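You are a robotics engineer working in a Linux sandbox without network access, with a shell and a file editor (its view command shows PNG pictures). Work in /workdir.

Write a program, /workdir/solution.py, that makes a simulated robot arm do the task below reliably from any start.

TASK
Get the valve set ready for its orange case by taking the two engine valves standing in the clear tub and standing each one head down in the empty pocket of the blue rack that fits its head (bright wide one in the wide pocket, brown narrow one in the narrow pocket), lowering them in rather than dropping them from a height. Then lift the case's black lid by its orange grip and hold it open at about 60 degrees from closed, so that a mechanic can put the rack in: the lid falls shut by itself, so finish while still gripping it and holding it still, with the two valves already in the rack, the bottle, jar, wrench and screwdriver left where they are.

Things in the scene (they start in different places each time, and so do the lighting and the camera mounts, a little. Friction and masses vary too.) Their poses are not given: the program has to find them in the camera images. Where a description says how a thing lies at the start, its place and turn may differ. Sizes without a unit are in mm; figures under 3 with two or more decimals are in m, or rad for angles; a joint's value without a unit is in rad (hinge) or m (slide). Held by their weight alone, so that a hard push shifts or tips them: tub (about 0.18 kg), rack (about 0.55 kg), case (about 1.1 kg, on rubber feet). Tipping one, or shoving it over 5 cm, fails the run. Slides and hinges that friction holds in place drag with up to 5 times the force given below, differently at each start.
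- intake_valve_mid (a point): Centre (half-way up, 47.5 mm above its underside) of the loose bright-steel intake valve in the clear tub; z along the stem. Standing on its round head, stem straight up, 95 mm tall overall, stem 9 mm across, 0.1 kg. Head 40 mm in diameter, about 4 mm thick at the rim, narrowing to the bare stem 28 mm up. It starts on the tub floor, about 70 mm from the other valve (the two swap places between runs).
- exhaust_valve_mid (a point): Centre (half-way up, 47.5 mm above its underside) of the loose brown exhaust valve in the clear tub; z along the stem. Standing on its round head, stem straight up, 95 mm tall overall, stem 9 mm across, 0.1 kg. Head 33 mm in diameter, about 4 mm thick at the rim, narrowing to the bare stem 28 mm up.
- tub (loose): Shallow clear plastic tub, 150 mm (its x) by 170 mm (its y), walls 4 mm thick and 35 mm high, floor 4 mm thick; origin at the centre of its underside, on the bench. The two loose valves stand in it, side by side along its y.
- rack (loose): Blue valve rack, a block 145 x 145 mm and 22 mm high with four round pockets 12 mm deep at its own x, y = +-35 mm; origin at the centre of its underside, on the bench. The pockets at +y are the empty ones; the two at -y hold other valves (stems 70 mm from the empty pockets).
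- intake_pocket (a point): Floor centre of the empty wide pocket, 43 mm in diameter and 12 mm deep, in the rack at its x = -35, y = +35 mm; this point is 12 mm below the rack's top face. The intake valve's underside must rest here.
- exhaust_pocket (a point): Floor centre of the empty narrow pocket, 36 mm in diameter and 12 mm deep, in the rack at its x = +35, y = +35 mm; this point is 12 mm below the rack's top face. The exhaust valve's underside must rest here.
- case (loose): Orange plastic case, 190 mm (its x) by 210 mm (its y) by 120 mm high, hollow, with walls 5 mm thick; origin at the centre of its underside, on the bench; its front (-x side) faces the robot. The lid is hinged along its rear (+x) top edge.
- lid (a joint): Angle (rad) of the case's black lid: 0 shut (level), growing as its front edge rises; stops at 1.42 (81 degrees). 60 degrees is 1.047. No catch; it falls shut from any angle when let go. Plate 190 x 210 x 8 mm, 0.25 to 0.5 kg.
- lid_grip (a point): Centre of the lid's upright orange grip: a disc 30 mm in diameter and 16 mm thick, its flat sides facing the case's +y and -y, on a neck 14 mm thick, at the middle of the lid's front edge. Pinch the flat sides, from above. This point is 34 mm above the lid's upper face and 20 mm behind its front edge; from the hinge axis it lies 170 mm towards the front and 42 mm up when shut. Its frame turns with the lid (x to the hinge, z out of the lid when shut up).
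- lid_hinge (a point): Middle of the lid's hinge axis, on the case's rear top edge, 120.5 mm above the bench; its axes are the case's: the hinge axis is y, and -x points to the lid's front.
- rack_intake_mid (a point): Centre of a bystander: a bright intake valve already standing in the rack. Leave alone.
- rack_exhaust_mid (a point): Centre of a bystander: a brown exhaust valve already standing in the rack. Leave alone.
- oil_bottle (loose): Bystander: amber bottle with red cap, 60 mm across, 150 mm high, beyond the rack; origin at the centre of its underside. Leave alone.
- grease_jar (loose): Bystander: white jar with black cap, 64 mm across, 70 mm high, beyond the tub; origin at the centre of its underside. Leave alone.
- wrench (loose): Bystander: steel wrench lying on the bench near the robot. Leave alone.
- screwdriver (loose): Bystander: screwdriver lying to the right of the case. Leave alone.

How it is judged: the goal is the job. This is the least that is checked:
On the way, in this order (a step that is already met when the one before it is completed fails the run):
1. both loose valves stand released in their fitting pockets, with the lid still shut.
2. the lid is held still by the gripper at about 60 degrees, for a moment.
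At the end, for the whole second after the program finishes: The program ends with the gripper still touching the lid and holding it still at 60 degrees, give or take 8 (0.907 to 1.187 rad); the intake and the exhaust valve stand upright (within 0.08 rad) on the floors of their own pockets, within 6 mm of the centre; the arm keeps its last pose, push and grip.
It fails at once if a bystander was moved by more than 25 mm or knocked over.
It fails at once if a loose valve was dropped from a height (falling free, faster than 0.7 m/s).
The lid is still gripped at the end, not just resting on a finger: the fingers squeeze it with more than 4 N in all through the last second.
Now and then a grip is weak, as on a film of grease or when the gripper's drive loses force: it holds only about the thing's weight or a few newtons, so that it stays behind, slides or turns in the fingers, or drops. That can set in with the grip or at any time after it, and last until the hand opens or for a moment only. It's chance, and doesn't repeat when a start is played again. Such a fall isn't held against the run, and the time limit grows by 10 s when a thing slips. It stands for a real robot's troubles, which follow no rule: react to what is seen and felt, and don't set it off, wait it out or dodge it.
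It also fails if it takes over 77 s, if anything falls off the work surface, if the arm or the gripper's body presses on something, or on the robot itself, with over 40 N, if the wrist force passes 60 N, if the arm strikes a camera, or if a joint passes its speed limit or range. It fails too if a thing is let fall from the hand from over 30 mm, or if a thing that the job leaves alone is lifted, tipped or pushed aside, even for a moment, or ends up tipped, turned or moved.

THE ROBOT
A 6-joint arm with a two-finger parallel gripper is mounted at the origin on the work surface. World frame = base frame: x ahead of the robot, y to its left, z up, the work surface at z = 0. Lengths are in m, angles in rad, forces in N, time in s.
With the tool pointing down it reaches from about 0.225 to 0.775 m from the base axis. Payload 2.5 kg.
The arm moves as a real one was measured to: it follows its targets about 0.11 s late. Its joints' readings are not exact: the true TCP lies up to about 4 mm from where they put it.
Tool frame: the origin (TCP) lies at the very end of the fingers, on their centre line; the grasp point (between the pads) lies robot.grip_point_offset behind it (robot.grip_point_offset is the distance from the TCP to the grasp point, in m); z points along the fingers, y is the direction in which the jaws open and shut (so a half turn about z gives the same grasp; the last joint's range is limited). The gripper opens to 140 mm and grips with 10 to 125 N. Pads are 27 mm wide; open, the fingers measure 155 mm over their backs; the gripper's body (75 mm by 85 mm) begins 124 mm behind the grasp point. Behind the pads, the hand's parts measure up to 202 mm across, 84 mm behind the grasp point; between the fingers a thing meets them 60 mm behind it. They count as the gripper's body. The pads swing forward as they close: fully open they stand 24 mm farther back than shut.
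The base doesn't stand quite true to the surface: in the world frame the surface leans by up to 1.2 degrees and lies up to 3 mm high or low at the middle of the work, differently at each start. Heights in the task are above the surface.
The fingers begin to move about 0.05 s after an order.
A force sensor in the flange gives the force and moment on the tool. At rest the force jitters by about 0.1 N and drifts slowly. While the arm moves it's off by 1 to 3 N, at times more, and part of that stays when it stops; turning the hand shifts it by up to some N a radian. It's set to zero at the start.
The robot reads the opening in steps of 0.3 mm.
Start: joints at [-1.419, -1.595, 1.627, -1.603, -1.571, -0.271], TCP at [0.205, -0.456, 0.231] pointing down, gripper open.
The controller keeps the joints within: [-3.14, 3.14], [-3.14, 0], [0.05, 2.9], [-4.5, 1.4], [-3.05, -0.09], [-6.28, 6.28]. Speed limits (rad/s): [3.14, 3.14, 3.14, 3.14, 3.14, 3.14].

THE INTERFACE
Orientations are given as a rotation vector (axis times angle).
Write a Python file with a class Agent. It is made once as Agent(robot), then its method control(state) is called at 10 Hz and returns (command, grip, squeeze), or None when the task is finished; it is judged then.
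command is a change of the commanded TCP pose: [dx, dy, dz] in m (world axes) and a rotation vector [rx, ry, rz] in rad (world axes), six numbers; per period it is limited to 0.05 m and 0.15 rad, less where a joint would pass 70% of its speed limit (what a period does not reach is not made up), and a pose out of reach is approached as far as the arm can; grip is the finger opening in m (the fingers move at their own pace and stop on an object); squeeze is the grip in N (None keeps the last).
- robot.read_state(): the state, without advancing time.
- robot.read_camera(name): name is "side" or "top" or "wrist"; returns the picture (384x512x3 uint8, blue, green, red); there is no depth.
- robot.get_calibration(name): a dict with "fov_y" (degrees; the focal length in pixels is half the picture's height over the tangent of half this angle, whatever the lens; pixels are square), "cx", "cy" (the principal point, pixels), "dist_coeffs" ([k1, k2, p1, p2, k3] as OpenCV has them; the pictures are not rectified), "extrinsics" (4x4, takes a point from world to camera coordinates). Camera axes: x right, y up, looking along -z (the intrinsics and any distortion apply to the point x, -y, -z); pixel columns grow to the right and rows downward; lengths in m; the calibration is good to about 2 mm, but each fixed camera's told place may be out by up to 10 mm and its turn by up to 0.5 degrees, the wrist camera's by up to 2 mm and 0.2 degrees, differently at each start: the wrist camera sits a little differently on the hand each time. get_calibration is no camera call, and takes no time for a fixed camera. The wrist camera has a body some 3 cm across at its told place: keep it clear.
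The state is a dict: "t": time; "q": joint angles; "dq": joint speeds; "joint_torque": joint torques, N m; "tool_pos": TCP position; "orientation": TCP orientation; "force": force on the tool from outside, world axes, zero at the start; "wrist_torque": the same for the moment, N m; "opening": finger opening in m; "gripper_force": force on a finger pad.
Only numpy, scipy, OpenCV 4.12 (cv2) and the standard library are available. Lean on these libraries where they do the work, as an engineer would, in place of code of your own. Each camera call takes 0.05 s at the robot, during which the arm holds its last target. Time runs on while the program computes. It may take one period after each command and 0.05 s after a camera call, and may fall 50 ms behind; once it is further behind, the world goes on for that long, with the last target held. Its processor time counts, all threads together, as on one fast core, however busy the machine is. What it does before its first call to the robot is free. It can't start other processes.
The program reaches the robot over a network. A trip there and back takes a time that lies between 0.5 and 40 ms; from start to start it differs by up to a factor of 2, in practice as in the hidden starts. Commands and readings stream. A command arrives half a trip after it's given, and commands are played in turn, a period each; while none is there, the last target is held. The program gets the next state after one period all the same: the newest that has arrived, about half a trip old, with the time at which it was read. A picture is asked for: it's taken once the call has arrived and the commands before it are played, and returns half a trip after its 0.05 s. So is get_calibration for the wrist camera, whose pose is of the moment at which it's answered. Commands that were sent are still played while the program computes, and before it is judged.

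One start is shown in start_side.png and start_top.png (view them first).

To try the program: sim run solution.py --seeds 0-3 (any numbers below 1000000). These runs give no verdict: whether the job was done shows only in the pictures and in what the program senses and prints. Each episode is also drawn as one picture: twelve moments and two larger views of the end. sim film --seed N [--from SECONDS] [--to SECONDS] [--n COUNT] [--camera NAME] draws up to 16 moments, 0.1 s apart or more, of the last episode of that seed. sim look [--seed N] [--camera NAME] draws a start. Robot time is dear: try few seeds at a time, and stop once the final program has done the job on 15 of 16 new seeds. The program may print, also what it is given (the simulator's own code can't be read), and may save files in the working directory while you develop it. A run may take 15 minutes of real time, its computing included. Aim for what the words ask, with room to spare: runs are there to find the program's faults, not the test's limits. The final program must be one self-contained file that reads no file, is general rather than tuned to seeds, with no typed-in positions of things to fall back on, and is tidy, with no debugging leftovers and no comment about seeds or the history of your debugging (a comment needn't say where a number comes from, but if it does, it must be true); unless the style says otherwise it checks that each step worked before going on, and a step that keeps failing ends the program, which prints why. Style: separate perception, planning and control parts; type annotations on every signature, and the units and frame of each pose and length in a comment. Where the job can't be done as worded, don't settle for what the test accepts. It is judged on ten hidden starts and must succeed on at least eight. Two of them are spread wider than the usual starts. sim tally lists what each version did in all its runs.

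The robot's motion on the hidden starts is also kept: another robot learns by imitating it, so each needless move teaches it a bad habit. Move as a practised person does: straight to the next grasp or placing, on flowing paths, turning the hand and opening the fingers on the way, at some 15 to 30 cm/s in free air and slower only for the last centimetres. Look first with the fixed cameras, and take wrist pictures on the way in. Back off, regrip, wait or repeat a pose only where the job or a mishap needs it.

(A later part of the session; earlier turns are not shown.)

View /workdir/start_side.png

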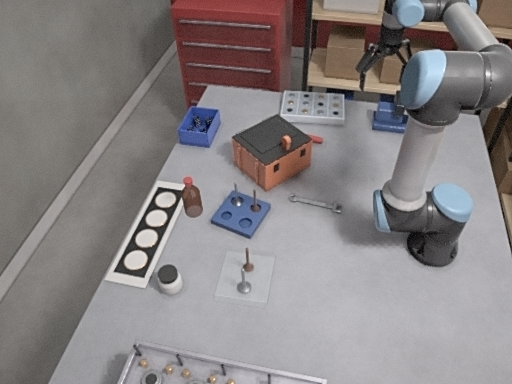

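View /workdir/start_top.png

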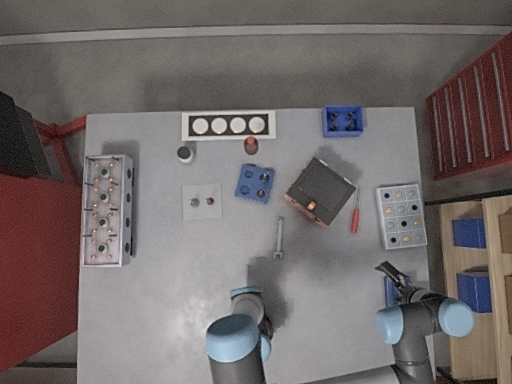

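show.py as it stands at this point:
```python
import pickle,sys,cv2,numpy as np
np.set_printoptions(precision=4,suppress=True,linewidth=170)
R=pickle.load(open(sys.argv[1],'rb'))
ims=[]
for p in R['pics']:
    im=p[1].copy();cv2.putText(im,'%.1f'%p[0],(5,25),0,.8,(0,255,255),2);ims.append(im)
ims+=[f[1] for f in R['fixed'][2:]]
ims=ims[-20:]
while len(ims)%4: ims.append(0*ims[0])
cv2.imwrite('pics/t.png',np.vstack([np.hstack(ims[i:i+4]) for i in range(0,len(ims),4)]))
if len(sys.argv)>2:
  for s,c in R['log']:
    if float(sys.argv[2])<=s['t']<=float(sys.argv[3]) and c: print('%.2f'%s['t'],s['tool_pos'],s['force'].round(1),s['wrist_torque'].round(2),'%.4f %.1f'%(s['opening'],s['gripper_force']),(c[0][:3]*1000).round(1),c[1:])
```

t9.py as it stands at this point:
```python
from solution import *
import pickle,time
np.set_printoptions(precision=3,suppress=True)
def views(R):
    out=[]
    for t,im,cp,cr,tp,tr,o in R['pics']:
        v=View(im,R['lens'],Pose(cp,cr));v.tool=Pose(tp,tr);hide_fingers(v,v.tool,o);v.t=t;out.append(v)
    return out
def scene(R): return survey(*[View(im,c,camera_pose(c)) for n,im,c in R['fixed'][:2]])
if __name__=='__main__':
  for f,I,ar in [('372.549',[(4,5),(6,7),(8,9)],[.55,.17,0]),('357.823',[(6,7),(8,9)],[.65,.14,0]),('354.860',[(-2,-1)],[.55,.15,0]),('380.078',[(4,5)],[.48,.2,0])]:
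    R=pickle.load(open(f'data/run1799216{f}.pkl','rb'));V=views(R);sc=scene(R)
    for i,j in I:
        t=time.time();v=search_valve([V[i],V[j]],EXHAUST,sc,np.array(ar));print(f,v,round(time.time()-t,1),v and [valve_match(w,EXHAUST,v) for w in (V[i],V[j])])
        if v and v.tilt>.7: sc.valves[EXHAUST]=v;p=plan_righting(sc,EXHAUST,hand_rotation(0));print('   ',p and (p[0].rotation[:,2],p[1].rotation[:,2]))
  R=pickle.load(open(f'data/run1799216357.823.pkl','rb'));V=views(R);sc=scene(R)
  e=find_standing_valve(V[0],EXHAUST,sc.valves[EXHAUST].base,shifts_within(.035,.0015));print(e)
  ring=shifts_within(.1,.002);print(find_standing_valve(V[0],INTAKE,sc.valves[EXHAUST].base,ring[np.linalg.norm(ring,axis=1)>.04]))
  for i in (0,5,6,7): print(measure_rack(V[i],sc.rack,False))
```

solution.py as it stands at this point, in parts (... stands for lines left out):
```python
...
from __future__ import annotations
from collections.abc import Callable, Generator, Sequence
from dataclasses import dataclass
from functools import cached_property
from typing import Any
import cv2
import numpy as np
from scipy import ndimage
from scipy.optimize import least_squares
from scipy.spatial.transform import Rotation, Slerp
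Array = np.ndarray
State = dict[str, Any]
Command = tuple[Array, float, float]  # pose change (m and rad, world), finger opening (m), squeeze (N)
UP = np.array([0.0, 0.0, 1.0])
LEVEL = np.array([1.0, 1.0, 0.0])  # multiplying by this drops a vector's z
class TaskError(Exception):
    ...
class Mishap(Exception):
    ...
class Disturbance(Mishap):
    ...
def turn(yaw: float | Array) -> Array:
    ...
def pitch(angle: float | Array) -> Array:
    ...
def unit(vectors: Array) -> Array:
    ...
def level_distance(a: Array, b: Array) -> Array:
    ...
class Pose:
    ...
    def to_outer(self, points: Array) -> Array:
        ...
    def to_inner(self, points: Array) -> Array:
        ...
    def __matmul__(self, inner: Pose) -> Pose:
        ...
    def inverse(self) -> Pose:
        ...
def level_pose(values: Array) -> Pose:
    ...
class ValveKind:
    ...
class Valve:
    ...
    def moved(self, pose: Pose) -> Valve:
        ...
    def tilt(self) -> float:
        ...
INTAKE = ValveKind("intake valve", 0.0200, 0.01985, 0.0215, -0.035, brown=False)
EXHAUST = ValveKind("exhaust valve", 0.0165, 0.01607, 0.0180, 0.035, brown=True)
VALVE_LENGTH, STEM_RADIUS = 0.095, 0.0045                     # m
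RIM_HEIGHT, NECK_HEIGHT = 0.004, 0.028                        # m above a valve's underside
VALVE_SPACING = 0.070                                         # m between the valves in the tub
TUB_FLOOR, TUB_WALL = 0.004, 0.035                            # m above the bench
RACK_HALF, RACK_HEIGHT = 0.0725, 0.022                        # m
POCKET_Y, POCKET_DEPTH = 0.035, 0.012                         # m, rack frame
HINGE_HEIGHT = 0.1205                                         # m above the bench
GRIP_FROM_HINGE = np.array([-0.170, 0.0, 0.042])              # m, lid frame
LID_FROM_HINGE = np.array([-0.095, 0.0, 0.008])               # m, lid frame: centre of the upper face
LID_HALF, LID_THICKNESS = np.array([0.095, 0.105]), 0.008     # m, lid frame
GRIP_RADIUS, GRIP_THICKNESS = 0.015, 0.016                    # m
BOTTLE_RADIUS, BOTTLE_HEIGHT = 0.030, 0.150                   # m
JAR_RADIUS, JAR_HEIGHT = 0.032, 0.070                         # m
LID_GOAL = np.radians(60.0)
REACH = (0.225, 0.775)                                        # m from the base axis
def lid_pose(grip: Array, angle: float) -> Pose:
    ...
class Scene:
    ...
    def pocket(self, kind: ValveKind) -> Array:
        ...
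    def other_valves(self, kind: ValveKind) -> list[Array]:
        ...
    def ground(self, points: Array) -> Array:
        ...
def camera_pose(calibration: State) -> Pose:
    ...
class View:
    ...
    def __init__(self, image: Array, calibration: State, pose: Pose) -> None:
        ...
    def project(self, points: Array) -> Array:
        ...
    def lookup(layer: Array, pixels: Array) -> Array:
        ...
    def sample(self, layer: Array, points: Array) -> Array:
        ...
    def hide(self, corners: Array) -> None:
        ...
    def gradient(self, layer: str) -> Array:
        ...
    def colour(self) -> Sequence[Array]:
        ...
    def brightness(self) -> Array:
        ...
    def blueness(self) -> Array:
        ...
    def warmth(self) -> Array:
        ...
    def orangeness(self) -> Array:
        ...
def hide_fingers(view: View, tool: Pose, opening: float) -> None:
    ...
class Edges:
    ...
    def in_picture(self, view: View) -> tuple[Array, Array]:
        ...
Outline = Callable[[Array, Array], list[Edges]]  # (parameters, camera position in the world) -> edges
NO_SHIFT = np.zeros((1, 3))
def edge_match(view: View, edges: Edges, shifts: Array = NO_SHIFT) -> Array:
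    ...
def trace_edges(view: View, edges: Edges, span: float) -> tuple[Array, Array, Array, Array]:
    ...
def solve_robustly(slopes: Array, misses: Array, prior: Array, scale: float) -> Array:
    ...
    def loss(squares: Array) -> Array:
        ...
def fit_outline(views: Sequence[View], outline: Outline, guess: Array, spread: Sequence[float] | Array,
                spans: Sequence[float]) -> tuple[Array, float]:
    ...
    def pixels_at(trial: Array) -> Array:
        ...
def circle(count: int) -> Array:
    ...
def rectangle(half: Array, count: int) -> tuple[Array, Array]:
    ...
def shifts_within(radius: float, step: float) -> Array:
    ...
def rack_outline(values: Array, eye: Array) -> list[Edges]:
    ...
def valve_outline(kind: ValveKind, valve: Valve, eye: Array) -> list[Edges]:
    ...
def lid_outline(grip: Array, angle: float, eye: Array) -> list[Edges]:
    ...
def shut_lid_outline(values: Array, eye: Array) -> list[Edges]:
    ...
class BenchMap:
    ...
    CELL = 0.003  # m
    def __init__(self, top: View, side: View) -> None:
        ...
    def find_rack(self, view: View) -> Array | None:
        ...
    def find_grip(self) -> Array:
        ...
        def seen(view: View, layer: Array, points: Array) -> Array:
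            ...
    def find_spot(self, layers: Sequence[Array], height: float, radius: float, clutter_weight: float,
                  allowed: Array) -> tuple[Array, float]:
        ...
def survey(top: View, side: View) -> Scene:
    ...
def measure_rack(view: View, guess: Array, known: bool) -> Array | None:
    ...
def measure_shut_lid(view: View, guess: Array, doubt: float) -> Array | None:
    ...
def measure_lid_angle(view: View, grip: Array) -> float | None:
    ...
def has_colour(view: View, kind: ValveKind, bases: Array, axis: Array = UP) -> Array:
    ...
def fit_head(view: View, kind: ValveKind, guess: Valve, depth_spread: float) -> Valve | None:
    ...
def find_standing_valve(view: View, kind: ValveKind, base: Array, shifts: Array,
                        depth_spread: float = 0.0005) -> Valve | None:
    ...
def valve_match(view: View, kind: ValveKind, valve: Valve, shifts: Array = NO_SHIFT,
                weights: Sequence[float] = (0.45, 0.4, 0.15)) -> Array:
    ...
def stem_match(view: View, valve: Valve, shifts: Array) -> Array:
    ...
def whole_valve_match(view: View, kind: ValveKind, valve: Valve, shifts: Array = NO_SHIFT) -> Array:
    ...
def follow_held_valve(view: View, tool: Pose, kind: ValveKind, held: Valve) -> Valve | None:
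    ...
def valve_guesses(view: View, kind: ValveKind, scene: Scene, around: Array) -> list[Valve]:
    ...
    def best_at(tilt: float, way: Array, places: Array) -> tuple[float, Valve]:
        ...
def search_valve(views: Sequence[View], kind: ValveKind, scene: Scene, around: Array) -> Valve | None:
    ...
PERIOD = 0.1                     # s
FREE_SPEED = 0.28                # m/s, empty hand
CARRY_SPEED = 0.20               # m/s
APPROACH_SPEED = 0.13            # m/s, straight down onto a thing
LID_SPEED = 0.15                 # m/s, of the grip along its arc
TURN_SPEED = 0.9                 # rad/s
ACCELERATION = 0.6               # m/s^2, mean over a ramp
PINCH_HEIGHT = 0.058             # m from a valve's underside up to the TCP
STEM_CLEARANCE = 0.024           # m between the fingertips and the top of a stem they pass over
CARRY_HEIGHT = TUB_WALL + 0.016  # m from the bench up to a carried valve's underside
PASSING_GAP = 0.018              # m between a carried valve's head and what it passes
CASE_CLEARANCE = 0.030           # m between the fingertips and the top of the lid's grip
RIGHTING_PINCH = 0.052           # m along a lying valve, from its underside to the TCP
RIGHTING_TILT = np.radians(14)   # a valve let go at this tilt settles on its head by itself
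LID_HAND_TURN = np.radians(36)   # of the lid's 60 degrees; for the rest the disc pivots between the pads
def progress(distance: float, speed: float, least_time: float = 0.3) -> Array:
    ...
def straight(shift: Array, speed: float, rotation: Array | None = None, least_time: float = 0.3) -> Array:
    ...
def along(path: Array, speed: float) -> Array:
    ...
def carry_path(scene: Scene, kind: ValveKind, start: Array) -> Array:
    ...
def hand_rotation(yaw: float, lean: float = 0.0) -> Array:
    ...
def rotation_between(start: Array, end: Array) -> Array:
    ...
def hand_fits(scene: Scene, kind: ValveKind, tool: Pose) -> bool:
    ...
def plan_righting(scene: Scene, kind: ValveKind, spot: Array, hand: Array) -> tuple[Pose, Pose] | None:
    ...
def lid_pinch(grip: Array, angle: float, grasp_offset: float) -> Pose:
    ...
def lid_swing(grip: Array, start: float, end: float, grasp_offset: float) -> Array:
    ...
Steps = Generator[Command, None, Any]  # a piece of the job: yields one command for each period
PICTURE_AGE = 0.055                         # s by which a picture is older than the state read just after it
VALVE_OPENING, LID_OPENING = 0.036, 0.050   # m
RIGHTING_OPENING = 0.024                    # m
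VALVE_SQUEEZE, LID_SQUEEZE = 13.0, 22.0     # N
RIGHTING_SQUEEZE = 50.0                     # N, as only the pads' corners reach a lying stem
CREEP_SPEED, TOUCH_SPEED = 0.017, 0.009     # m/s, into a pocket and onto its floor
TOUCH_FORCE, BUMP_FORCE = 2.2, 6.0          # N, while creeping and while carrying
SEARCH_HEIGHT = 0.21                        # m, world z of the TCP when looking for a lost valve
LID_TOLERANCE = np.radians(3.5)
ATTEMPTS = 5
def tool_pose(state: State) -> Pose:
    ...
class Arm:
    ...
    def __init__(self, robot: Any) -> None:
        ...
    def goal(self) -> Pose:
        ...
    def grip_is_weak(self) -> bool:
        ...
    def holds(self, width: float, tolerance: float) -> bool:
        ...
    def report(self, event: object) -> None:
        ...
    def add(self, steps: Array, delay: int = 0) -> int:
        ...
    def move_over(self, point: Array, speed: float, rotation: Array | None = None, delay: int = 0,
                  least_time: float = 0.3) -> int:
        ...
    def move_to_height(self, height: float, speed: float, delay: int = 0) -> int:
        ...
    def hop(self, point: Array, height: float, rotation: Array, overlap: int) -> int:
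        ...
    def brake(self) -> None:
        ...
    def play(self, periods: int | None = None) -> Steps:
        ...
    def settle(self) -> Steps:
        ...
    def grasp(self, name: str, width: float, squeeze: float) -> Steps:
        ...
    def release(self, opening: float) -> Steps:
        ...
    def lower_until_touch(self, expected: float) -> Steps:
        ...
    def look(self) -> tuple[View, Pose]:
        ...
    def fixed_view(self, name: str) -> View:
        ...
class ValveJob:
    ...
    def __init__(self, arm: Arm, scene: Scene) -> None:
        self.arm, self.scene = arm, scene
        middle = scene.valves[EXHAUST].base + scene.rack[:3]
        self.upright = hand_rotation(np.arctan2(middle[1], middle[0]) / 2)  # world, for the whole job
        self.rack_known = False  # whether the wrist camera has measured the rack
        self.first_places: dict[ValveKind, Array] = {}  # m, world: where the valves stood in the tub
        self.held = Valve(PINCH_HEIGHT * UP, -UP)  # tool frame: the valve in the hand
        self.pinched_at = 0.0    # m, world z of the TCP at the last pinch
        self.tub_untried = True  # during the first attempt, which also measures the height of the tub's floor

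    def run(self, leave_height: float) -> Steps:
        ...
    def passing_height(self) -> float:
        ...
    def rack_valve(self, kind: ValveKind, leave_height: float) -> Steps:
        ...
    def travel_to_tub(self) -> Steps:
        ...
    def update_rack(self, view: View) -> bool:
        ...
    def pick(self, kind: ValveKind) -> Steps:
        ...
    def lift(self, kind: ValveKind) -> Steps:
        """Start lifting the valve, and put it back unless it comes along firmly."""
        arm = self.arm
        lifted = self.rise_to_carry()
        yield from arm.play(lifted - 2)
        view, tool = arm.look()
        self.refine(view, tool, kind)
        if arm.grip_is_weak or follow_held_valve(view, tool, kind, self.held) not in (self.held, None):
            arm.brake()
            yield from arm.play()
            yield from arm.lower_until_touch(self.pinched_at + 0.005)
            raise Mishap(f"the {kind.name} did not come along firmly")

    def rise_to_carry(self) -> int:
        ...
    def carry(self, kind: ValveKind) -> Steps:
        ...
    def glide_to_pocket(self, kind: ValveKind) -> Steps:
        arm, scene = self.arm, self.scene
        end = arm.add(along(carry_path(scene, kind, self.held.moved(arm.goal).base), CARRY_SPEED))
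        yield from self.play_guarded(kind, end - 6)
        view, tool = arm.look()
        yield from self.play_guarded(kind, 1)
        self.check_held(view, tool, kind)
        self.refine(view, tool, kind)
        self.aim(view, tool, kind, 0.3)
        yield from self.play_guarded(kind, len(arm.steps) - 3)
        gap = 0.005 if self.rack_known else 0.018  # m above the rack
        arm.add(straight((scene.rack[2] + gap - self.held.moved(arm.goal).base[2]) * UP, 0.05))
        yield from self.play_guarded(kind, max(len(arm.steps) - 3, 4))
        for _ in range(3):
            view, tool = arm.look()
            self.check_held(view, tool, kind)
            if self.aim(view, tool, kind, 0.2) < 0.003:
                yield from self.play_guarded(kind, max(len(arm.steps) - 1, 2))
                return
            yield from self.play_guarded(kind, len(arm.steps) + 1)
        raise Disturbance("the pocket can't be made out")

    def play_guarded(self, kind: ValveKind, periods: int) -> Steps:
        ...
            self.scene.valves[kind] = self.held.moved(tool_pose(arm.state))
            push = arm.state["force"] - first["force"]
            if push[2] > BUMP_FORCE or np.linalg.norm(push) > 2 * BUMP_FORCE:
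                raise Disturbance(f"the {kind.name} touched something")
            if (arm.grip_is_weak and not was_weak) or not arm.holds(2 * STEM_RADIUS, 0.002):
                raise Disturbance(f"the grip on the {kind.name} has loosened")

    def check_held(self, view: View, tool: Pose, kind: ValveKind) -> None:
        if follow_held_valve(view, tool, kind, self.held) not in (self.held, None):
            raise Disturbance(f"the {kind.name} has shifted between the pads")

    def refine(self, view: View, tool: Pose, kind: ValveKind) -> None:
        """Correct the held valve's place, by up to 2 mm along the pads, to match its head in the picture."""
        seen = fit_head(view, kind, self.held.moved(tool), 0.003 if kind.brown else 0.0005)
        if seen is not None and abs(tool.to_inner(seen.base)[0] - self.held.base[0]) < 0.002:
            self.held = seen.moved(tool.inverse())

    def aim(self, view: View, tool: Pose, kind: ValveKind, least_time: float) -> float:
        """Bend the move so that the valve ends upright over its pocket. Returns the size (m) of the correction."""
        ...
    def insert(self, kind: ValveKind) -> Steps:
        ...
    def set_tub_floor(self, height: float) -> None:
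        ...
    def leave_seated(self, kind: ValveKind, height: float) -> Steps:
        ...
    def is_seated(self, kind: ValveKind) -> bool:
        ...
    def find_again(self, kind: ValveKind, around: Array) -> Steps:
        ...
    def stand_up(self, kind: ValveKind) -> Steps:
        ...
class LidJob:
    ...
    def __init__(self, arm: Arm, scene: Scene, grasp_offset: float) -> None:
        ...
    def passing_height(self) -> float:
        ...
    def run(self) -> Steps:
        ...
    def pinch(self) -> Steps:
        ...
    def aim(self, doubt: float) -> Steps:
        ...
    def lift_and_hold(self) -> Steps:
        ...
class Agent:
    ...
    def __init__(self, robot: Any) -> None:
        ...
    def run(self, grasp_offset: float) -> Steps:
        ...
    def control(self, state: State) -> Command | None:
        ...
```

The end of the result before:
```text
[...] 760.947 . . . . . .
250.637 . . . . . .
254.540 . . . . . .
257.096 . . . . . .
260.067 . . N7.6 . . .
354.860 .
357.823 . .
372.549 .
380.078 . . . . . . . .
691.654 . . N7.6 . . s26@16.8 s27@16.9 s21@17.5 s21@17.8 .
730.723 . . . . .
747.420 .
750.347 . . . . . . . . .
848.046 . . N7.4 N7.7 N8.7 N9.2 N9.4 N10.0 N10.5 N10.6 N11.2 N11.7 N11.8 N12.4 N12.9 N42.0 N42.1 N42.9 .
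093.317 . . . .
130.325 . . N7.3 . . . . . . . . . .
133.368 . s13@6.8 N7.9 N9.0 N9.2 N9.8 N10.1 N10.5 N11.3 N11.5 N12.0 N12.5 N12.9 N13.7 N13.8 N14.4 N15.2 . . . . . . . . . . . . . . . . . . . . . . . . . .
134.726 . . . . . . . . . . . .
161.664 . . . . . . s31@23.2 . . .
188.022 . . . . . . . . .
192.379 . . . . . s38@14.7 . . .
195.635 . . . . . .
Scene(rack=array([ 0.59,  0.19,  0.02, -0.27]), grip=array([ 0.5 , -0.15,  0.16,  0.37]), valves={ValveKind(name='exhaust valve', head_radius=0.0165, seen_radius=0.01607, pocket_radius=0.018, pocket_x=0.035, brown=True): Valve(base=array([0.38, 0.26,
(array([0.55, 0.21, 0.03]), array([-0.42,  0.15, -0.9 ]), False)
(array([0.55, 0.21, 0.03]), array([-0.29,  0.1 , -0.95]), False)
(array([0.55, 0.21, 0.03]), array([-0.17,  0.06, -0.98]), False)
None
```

```bash
cd /workdir; python3 - <<'E'
s=open('solution.py').read()
def rep(a,b):
    global s
    assert s.count(a)==1,(s.count(a),a)
    s=s.replace(a,b)
rep('''        if arm.grip_is_weak or follow_held_valve(view, tool, kind, self.held) not in (self.held, None):
''','''        seen = follow_held_valve(view, tool, kind, self.held)
        self.held_shows = seen is not None
        if arm.grip_is_weak or seen not in (self.held, None):
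''')
rep('''        self.check_held(view, tool, kind)
        self.refine(''','''        self.check_held(view, tool, kind, self.held_shows)
        self.refine(''')
rep('''            self.check_held(view, tool, kind)
            if self.aim''','''            self.check_held(view, tool, kind, must_show=False)  # the pocket's rim can mask the head's
            if self.aim''')
rep('''kind: ValveKind) -> None:
        if follow_held_valve(view, tool, kind, self.held) not in (self.held, None):
''','''kind: ValveKind, must_show: bool) -> None:
        seen = follow_held_valve(view, tool, kind, self.held)
        if seen is not self.held and (seen is not None or must_show):
''')
rep("        self.pinched_at = 0.0 ","        self.held_shows = False  # whether the wrist camera made it out after the lift\n        self.pinched_at = 0.0 ")
open('solution.py','w').write(s)
E
cat solution.py rec.py > dev.py; sim run dev.py --seeds 100-115 | grep -v -e drawn -e printed | sed 's/(forces.*limit)//'
```

```text
seed 100: ran (22.32 s, 0.29 s of it while the program computed)
  peaks : {'wrist_N': 15.91, 'joint_speed': 0.4}
    depth True 0.00981034229632946
    seated 0.7028076439706383
    depth True 0.009703321452059724
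    seated 0.8684784464311424
    grip [ 0.4833 -0.2669  0.1624 -0.2592] [ 0.4862 -0.256   0.1523 -0.2554]
    grip [ 0.4862 -0.256   0.1523 -0.2554] [ 0.484  -0.2525  0.1553 -0.2559]
    angle 59.289799796124285
    data/run1799217334.927.pkl
seed 101: ran (22.64 s, 0.28 s of it while the program computed)
  peaks : {'wrist_N': 9.86, 'joint_speed': 0.32}
    depth True 0.012529514192331379
    seated 0.8115944840485427
    depth True 0.012330031981980252
    seated 0.8492799471446316
    grip [ 0.4494 -0.3426  0.1629  0.3947] [ 0.4472 -0.3439  0.16    0.4134]
    grip [ 0.4472 -0.3439  0.16    0.4134] [ 0.4474 -0.3451  0.1599  0.4152]
    angle 58.33929281797732
    data/run1799217326.281.pkl
seed 102: ran (23.81 s, 0.23 s of it while the program computed)
  peaks : {'wrist_N': 8.32, 'joint_speed': 0.38}
    depth True 0.009675260937152735
    seated 0.8202976402034863
    depth True 0.01091056598636568
    seated 0.9368296087494297
    grip [ 0.5004 -0.1917  0.1631 -0.004 ] [ 0.4919 -0.197   0.1538  0.0012]
    grip [ 0.4919 -0.197   0.1538  0.0012] [ 0.4917 -0.1983  0.1545  0.0012]
    angle 59.80079133780267
    data/run1799217330.415.pkl
seed 103: ran (22.96 s, 0.27 s of it while the program computed)
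  peaks : {'wrist_N': 23.11, 'joint_speed': 0.4}
    depth True 0.008993415824533266
    seated 0.709293311224878
    depth True 0.010806983558230385
    seated 0.8868236017143807
    grip [ 0.456  -0.2337  0.1612 -0.3305] [ 0.4525 -0.2505  0.1548 -0.325 ]
    grip [ 0.4525 -0.2505  0.1548 -0.325 ] [ 0.4524 -0.2515  0.1554 -0.3264]
    angle 58.634018002729846
    data/run1799217329.786.pkl
seed 104: ran (23.58 s, 0.17 s of it while the program computed)
  peaks : {'wrist_N': 10.15, 'joint_speed': 0.31}
    depth True 0.010465227948099787
    seated 0.8036324924427293
    depth True 0.011621201349016508
    seated 0.8261780474061187
    grip [ 0.4773 -0.2411  0.1615  0.5014] [ 0.4837 -0.2473  0.1573  0.5016]
    grip [ 0.4837 -0.2473  0.1573  0.5016] [ 0.4832 -0.2483  0.1574  0.5026]
    angle 58.61421073081748
    data/run1799217366.518.pkl
seed 105: ran (23.36 s, 0.47 s of it while the program computed)
  peaks : {'wrist_N': 25.28, 'joint_speed': 0.41}
    depth True 0.008786323498635604
    seated 0.8059377301816699
    depth True 0.00927093861507551
    seated 0.8681276902812931
    grip [ 0.5431 -0.111   0.1628 -0.2713] [ 0.5295 -0.1255  0.1621 -0.2538]
    grip [ 0.5295 -0.1255  0.1621 -0.2538] [ 0.53   -0.1259  0.1618 -0.2586]
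    angle 59.73329505346734
    data/run1799217377.335.pkl
seed 106: ran (22.65 s, 0.26 s of it while the program computed)
  peaks : {'wrist_N': 12.08, 'joint_speed': 0.36}
    depth True 0.008476464840215664
    seated 0.7731391808759269
    depth True 0.011251957262302728
    seated 0.8985399315980884
    grip [ 0.4891 -0.2989  0.1616  0.063 ] [ 0.4892 -0.2925  0.1568  0.0691]
    grip [ 0.4892 -0.2925  0.1568  0.0691] [ 0.489  -0.2941  0.1575  0.0691]
    angle 58.8560098838501
    data/run1799217367.718.pkl
seed 107: ran (23.33 s, 0.28 s of it while the program computed)
  peaks : {'wrist_N': 11.85, 'joint_speed': 0.4}
    depth True 0.011453815100033626
    seated 0.838724126170002
    depth True 0.01162855934060611
    seated 0.8867246285054535
    grip [ 0.4994 -0.1902  0.1626 -0.1991] [ 0.4973 -0.1834  0.1596 -0.1828]
    grip [ 0.4973 -0.1834  0.1596 -0.1828] [ 0.4971 -0.1831  0.1586 -0.1824]
    angle 59.946920859964976
    data/run1799217378.470.pkl
seed 108: ran (22.75 s, 0.19 s of it while the program computed)
  peaks : {'wrist_N': 19.57, 'joint_speed': 0.4}
    depth True 0.008913815756746948
    seated 0.7418266672117451
    depth True 0.00984806299591838
    seated 0.8677211676380547
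    grip [ 0.4996 -0.2674  0.1626 -0.196 ] [ 0.4974 -0.2594  0.1573 -0.2011]
    grip [ 0.4974 -0.2594  0.1573 -0.2011] [ 0.4985 -0.2611  0.1572 -0.2007]
    angle 57.21177093746849
    data/run1799217405.667.pkl
seed 109: ran (22.93 s, 0.41 s of it while the program computed)
  peaks : {'wrist_N': 9.01, 'joint_speed': 0.29}
    depth True 0.012015275903277028
    seated 0.7183190231469432
    depth True 0.011220711947207682
    seated 0.8945902013500995
    grip [ 0.3941 -0.3212  0.1638  0.2409] [ 0.3972 -0.3076  0.1677  0.2483]
    grip [ 0.3972 -0.3076  0.1677  0.2483] [ 0.397  -0.3091  0.1677  0.248 ]
    angle 59.110040671430085
    data/run1799217405.008.pkl
seed 110: ran (27.07 s, 0.23 s of it while the program computed)
  peaks : {'wrist_N': 35.3, 'joint_speed': 0.61}
    depth True 0.008538942176175374
    seated 0.8205139850335967
    depth True 0.0064264596564650445
    15.1 s: the intake valve landed on the pocket's rim
    depth True 0.006301117710276888
    16.2 s: the intake valve landed on the pocket's rim
    depth True 0.0067009975250379855
    17.4 s: the intake valve landed on the pocket's rim
    depth True 0.0070382845140012085
    18.6 s: the intake valve landed on the pocket's rim
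    depth True 0.0068554404183407275
    19.8 s: the intake valve landed on the pocket's rim
    20.8 s: the intake valve is set down to be gripped anew
    quick Valve(base=array([0.4697, 0.1449, 0.0091]), axis=array([0., 0., 1.]))
    grip [ 0.4818  0.5894  0.1626 -0.8865] None
    24.0 s: the shut lid is not to be seen
    grip [ 0.4818  0.5894  0.1626 -0.8865] None
    24.4 s: the shut lid is not to be seen
    grip [ 0.4818  0.5894  0.1626 -0.8865] None
    24.8 s: the shut lid is not to be seen
    grip [ 0.4818  0.5894  0.1626 -0.8865] None
    25.2 s: the shut lid is not to be seen
    grip [ 0.4818  0.5894  0.1626 -0.8865] None
    25.5 s: the shut lid is not to be seen
    Stopped: the lid is not held open after 5 attempts
    data/run1799217424.764.pkl
seed 111: ran (22.94 s, 0.28 s of it while the program computed)
  peaks : {'wrist_N': 13.94, 'joint_speed': 0.41}
    depth True 0.01054328747286766
    seated 0.7216438750248942
    depth True 0.011254193971910298
    seated 0.8464042942595167
    grip [ 0.4707 -0.2871  0.1634 -0.5404] [ 0.4682 -0.2765  0.1624 -0.5142]
    grip [ 0.4682 -0.2765  0.1624 -0.5142] [ 0.4687 -0.2778  0.1639 -0.5211]
    angle 59.44004014231859
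    data/run1799217414.671.pkl
seed 112: ran (28.65 s, 0.32 s of it while the program computed)
  peaks : {'wrist_N': 33.97, 'joint_speed': 0.38}
    depth True 0.009832992578396593
    seated 0.836343314962082
    depth True 0.006298244329022762
    15.0 s: the intake valve landed on the pocket's rim
    depth True 0.006318215296915883
    16.1 s: the intake valve landed on the pocket's rim
    depth True 0.006643992439009552
    17.2 s: the intake valve landed on the pocket's rim
    depth True 0.0071950566425001555
    18.4 s: the intake valve landed on the pocket's rim
    depth True 0.0070706355843814656
    19.6 s: the intake valve landed on the pocket's rim
    20.7 s: the intake valve is set down to be gripped anew
    quick Valve(base=array([0.5193, 0.1397, 0.0049]), axis=array([0., 0., 1.]))
    grip [ 0.4649 -0.1776  0.1626 -0.0833] [ 0.4655 -0.1924  0.1527 -0.0764]
    grip [ 0.4655 -0.1924  0.1527 -0.0764] [ 0.4626 -0.1902  0.1567 -0.0768]
    angle 58.7042403257327
    data/run1799217466.063.pkl
seed 113: ran (21.82 s, 0.33 s of it while the program computed)
  peaks : {'wrist_N': 6.4, 'joint_speed': 0.33}
    depth True 0.008720839992268026
    seated 0.8673411169005425
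    depth True 0.00986281579872382
    seated 0.8649610777499046
    grip [ 0.5113 -0.294   0.1627  0.2706] [ 0.5028 -0.2984  0.1607  0.2718]
    grip [ 0.5028 -0.2984  0.1607  0.2718] [ 0.5033 -0.2993  0.1613  0.2719]
    angle 59.80158128233706
    data/run1799217451.114.pkl
seed 114: ran (22.5 s, 0.27 s of it while the program computed)
  peaks : {'wrist_N': 15.58, 'joint_speed': 0.4}
    depth True 0.010688739627475644
    seated 0.8483945723727824
    depth True 0.011229901686519009
    seated 0.8998845661306363
    grip [ 0.4548 -0.2508  0.1627 -0.65  ] [ 0.4615 -0.2372  0.1592 -0.6406]
    grip [ 0.4615 -0.2372  0.1592 -0.6406] [ 0.4614 -0.2394  0.1592 -0.6426]
    angle 58.579005091916905
    data/run1799217456.693.pkl
seed 115: ran (25.37 s, 0.21 s of it while the program computed)
  peaks : {'wrist_N': 22.72, 'joint_speed': 0.4}
    depth True 0.008722886562326185
    seated 0.8120308727856543
    12.6 s: the intake valve slipped out of the fingers
    quick Valve(base=array([ 0.4889,  0.2932, -0.0006]), axis=array([0., 0., 1.]))
    depth True 0.010034981049457437
    seated 0.8832253675657018
    grip [ 0.42   -0.2863  0.1628 -0.5494] [ 0.4237 -0.2856  0.1592 -0.5414]
    grip [ 0.4237 -0.2856  0.1592 -0.5414] [ 0.424  -0.2873  0.1594 -0.5442]
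    angle 60.15969562154522
    data/run1799217491.976.pkl
16 run
```

```bash
cd /workdir; python3 show.py data/run1799217466.063.pkl 11.2 15.2; python3 - <<'E'
import pickle,cv2,numpy as np
R=pickle.load(open('/workdir/data/run1799217424.764.pkl','rb'))
cv2.imwrite('/workdir/pics/t2.png',cv2.resize(np.hstack([f[1] for f in R['fixed'][:2]]),None,fx=1.8,fy=1.8,interpolation=cv2.INTER_CUBIC))
E
cat > t14.py <<'E'
from t9 import *
import glob
for f in sorted(glob.glob('data/run*.pkl'))[-16:]:
    R=pickle.load(open(f,'rb'));V=views(R);L=[x for x in R['log'] if x[1]];sc=scene(R)
    pin=[L[i+3][0]['tool_pos'] for i in range(1,len(L)-3) if L[i][1][1]==0 and L[i-1][1][1]>0][:2]
    rel=[L[i][0] for i in range(1,len(L)-1) if L[i][1][1]==0 and L[i+1][1][1]>0][:2]
    rk=measure_rack(V[4],sc.rack,False)
    if rk is None: continue
    o=[]
    for p,r,kind,I in zip(pin,rel,(EXHAUST,INTAKE),((2,3),(7,8))):
        true=r['tool_pos'][2]-(rk[2]-.012)
        e=[fit_head(V[i],kind,Valve(np.array([.0005,0,.058]),-UP).moved(V[i].tool),.03) for i in I]
        o+=[p[2]*1e3,(p[2]-true)*1e3,true*1e3]+[(V[i].tool.to_inner(x.base)[2]-true)*1e3 if x else np.nan for i,x in zip(I,e)]
    print(f[-11:-4],np.round(o,1).tolist())
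E
python3 t14.py
```

View /workdir/pics/t2.png

```text
11.26 [0.4799 0.3579 0.0799] [0.  0.7 0.5] [-0.01  0.02 -0.02] 0.0359 0.0 [ 0.   0.  -8.6] (0.036, 13.0)
11.36 [0.4799 0.358  0.068 ] [-0.5  1.   0.2] [-0.03  0.03 -0.02] 0.0359 0.0 [ 0.   0.  -1.3] (0.036, 13.0)
11.46 [0.4798 0.3579 0.0589] [-0.6  0.3 -1.1] [-0.02  0.02 -0.02] 0.0359 0.0 [0. 0. 0.] (0.0, 13.0)
11.56 [0.4798 0.3579 0.0554] [-0.2  0.1 -0.1] [-0.04  0.03 -0.01] 0.0319 0.0 [0. 0. 0.] (0.0, 13.0)
11.66 [0.4799 0.358  0.0548] [-0.7  3.4 -0.3] [ 0.64  0.11 -0.01] 0.0081 15.6 [0. 0. 0.] (0.0, 13.0)
11.76 [0.4799 0.3579 0.0547] [-0.7  0.   0.3] [-0.06  0.04 -0.02] 0.0081 16.1 [0.  0.  1.2] (0.0, 13.0)
11.86 [0.4799 0.3579 0.0547] [-0.7  0.2 -0.9] [-0.02  0.01 -0.02] 0.0081 16.0 [0.  0.  8.4] (0.0, 13.0)
11.96 [0.4797 0.3579 0.056 ] [ 0.1 -0.3 -2. ] [-0.04  0.03 -0.02] 0.0081 16.0 [ 0.   0.  13.9] (0.0, 13.0)
12.06 [0.4797 0.3578 0.0626] [-0.2 -0.8 -2.4] [-0.02  0.02 -0.01] 0.0081 16.0 [ 0.   0.  13.9] (0.0, 13.0)
12.16 [0.4798 0.3579 0.0746] [ 0.4  0.2 -2.3] [-0.    0.02 -0.02] 0.0081 16.0 [ 0.2 -0.9  8.4] (0.0, 13.0)
12.33 [0.4802 0.3579 0.0919] [-1.   0.2 -2.7] [ 0.    0.02 -0.02] 0.0081 16.0 [ 1.3 -7.3  1.2] (0.0, 13.0)
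12.43 [0.4802 0.3567 0.098 ] [-0.4  1.8 -0.4] [ 0.14  0.03 -0.03] 0.0081 16.0 [  2.7 -15.3   0. ] (0.0, 13.0)
12.53 [0.4813 0.3508 0.101 ] [-1.2  1.9 -1.5] [ 0.18  0.06 -0.02] 0.0081 16.0 [  3.3 -18.8   0. ] (0.0, 13.0)
12.63 [0.4836 0.3378 0.1016] [-0.7  1.2 -0.6] [ 0.09  0.05 -0.01] 0.0081 16.0 [  3.3 -18.8   0. ] (0.0, 13.0)
12.73 [0.4867 0.3204 0.1017] [ 0.4  1.3 -1. ] [ 0.02  0.01 -0.01] 0.0081 16.0 [  3.3 -18.8   0. ] (0.0, 13.0)
12.83 [0.49   0.3017 0.1017] [-0.   0.6 -0.5] [-0.01  0.02 -0.03] 0.0081 16.0 [  3.3 -18.8   0. ] (0.0, 13.0)
12.93 [0.4933 0.283  0.1017] [-0.3  0.2 -1.7] [-0.01  0.01 -0.01] 0.0081 16.0 [  3.3 -18.8   0. ] (0.0, 13.0)
13.03 [0.4966 0.2642 0.1017] [ 0.2  1.2 -0.3] [-0.01  0.01 -0.  ] 0.0081 16.0 [  3.3 -18.8   0. ] (0.0, 13.0)
13.13 [0.5    0.2454 0.1017] [-0.4 -0.5 -0.9] [-0.03  0.03 -0.  ] 0.0081 16.0 [  3.3 -18.8   0. ] (0.0, 13.0)
13.32 [0.5042 0.2214 0.1017] [-1.1  2.2 -0.4] [ 0.28  0.07 -0.01] 0.0081 16.0 [  3.6 -19.2   0. ] (0.0, 13.0)
13.42 [0.5067 0.2071 0.1017] [-1.2  0.6 -0.3] [ 0.07  0.03 -0.03] 0.0081 16.0 [  4.4 -20.3   0. ] (0.0, 13.0)
13.52 [0.5102 0.1886 0.1017] [ 0.4  0.5 -1.5] [ 0.03  0.04 -0.02] 0.0081 16.0 [  3.  -15.7  -2.5] (0.0, 13.0)
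13.62 [0.5143 0.1691 0.1015] [-0.7 -2.2 -0.1] [-0.11 -0.01 -0.02] 0.0081 16.0 [ 1.3 -7.3 -4.5] (0.0, 13.0)
13.72 [0.5176 0.1528 0.0996] [-0.4 -1.6 -1.2] [-0.22 -0.04 -0.02] 0.0081 16.0 [ 0.2 -0.9 -4.5] (0.0, 13.0)
13.82 [0.5192 0.1433 0.0958] [-0.  -1.4 -0.4] [-0.21 -0.01 -0.03] 0.0081 16.0 [ 0.   0.  -4.5] (0.0, 13.0)
13.92 [0.5197 0.1401 0.0914] [-0.3 -0.1  0.1] [-0.1   0.03 -0.02] 0.0081 16.0 [-0.6  1.3 -4.5] (0.0, 13.0)
14.09 [0.5197 0.1397 0.0858] [ 0.2 -0.8  0.3] [-0.07  0.01  0.01] 0.0081 16.0 [-0.6  1.3 -2.5] (0.0, 13.0)
14.19 [0.5193 0.1405 0.0825] [ 0.8 -0.6 -0.1] [-0.05  0.02  0.01] 0.0081 16.0 [ 0.   0.  -1.7] (0.0, 13.0)
14.29 [0.5187 0.1417 0.0796] [0.4 0.5 0.2] [-0.01  0.05 -0.01] 0.0085 7.4 [ 0.   0.  -1.7] (0.0, 13.0)
14.39 [0.5186 0.142  0.0776] [-0.4 -0.2 -0.4] [-0.03  0.03 -0.02] 0.0078 15.2 [ 0.   0.  -1.7] (0.0, 13.0)
14.49 [0.5186 0.1421 0.0759] [-0.6 -0.  -0.5] [-0.03  0.03 -0.01] 0.0078 15.2 [ 0.   0.  -1.7] (0.0, 13.0)
14.59 [0.5185 0.1421 0.0742] [-0.7  0.3 -0.7] [-0.02  0.   -0.02] 0.0078 15.2 [ 0.   0.  -1.7] (0.0, 13.0)
14.69 [0.5185 0.1421 0.0725] [-0.8  0.   0.5] [-0.03  0.04 -0.02] 0.0078 15.2 [ 0.   0.  -1.7] (0.0, 13.0)
14.79 [0.5186 0.1421 0.0708] [ 0.4 -0.2 -0.2] [-0.04  0.02  0.  ] 0.0078 15.2 [ 0.   0.  -1.7] (0.0, 13.0)
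14.89 [0.5185 0.1421 0.0691] [ 0.5  0.  -0.4] [-0.05  0.03  0.  ] 0.0078 15.2 [ 0.   0.  -1.7] (0.0, 13.0)
14.99 [0.5191 0.1423 0.0681] [-5.   1.5 21.2] [0.38 1.65 0.01] 0.0078 17.0 [0.  0.  3.7] (0.0, 13.0)
15.09 [0.5197 0.1424 0.068 ] [-4.8  1.1 25.4] [0.35 1.87 0.01] 0.0078 17.4 [0.  0.  3.1] (0.0, 13.0)
15.19 [0.5187 0.1422 0.0688] [-0.9  0.1 -1.4] [-0.06  0.1  -0.02] 0.0078 15.3 [0.  0.  0.9] (0.0, 13.0)
326.281 [58.9, 1.1, 57.7, -0.5, -0.2, 59.8, 2.1, 57.7, 0.6, 0.4]
329.786 [60.0, -1.5, 61.5, -2.2, -3.1, 57.9, -1.7, 59.7, 0.9, 0.9]
330.415 [63.6, 2.5, 61.1, -1.4, -3.7, 61.7, 1.6, 60.1, 9.5, 8.6]
334.927 [61.6, 0.9, 60.7, -4.8, -6.3, 60.1, -0.1, 60.2, -1.8, -0.3]
366.518 [66.0, 5.5, 60.5, -1.5, 0.3, 64.3, 5.2, 59.1, -2.1, -1.8]
367.718 [66.2, 3.3, 62.9, -4.3, -4.3, 64.3, 5.6, 58.7, -0.8, -1.6]
377.335 [66.2, 3.1, 63.0, -2.9, -3.3, 64.0, 1.8, 62.2, 1.3, -0.1]
378.470 [57.2, -2.0, 59.1, -1.1, -1.2, 56.6, -2.7, 59.2, 2.7, -0.7]
405.008 [59.7, 1.2, 58.5, -0.6, -0.5, 59.5, -0.1, 59.6, 2.1, 2.3]
405.667 [65.9, 3.7, 62.2, -2.6, -2.5, 63.9, 3.3, 60.6, -2.9, -0.5]
414.671 [64.2, 3.1, 61.0, -1.1, -0.0, 62.1, 1.9, 60.2, -0.5, 1.0]
424.764 [64.7, 2.5, 62.2, -6.9, -3.7, 62.7, -2.0, 64.7, -6.1, -1.6]
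451.114 [67.8, 5.1, 62.7, -5.7, -3.3, 65.9, 4.5, 61.5, -2.2, -0.1]
456.693 [57.2, -3.0, 60.2, -1.3, -1.0, 55.3, -3.6, 59.0, 2.4, 6.9]
466.063 [56.5, -5.0, 61.5, -4.0, -5.9, 54.7, -9.7, 64.4, nan, -7.0]
491.976 [59.5, -3.3, 62.8, -3.5, -1.6, 57.5, -16.3, 73.8, 4.2, nan]
```

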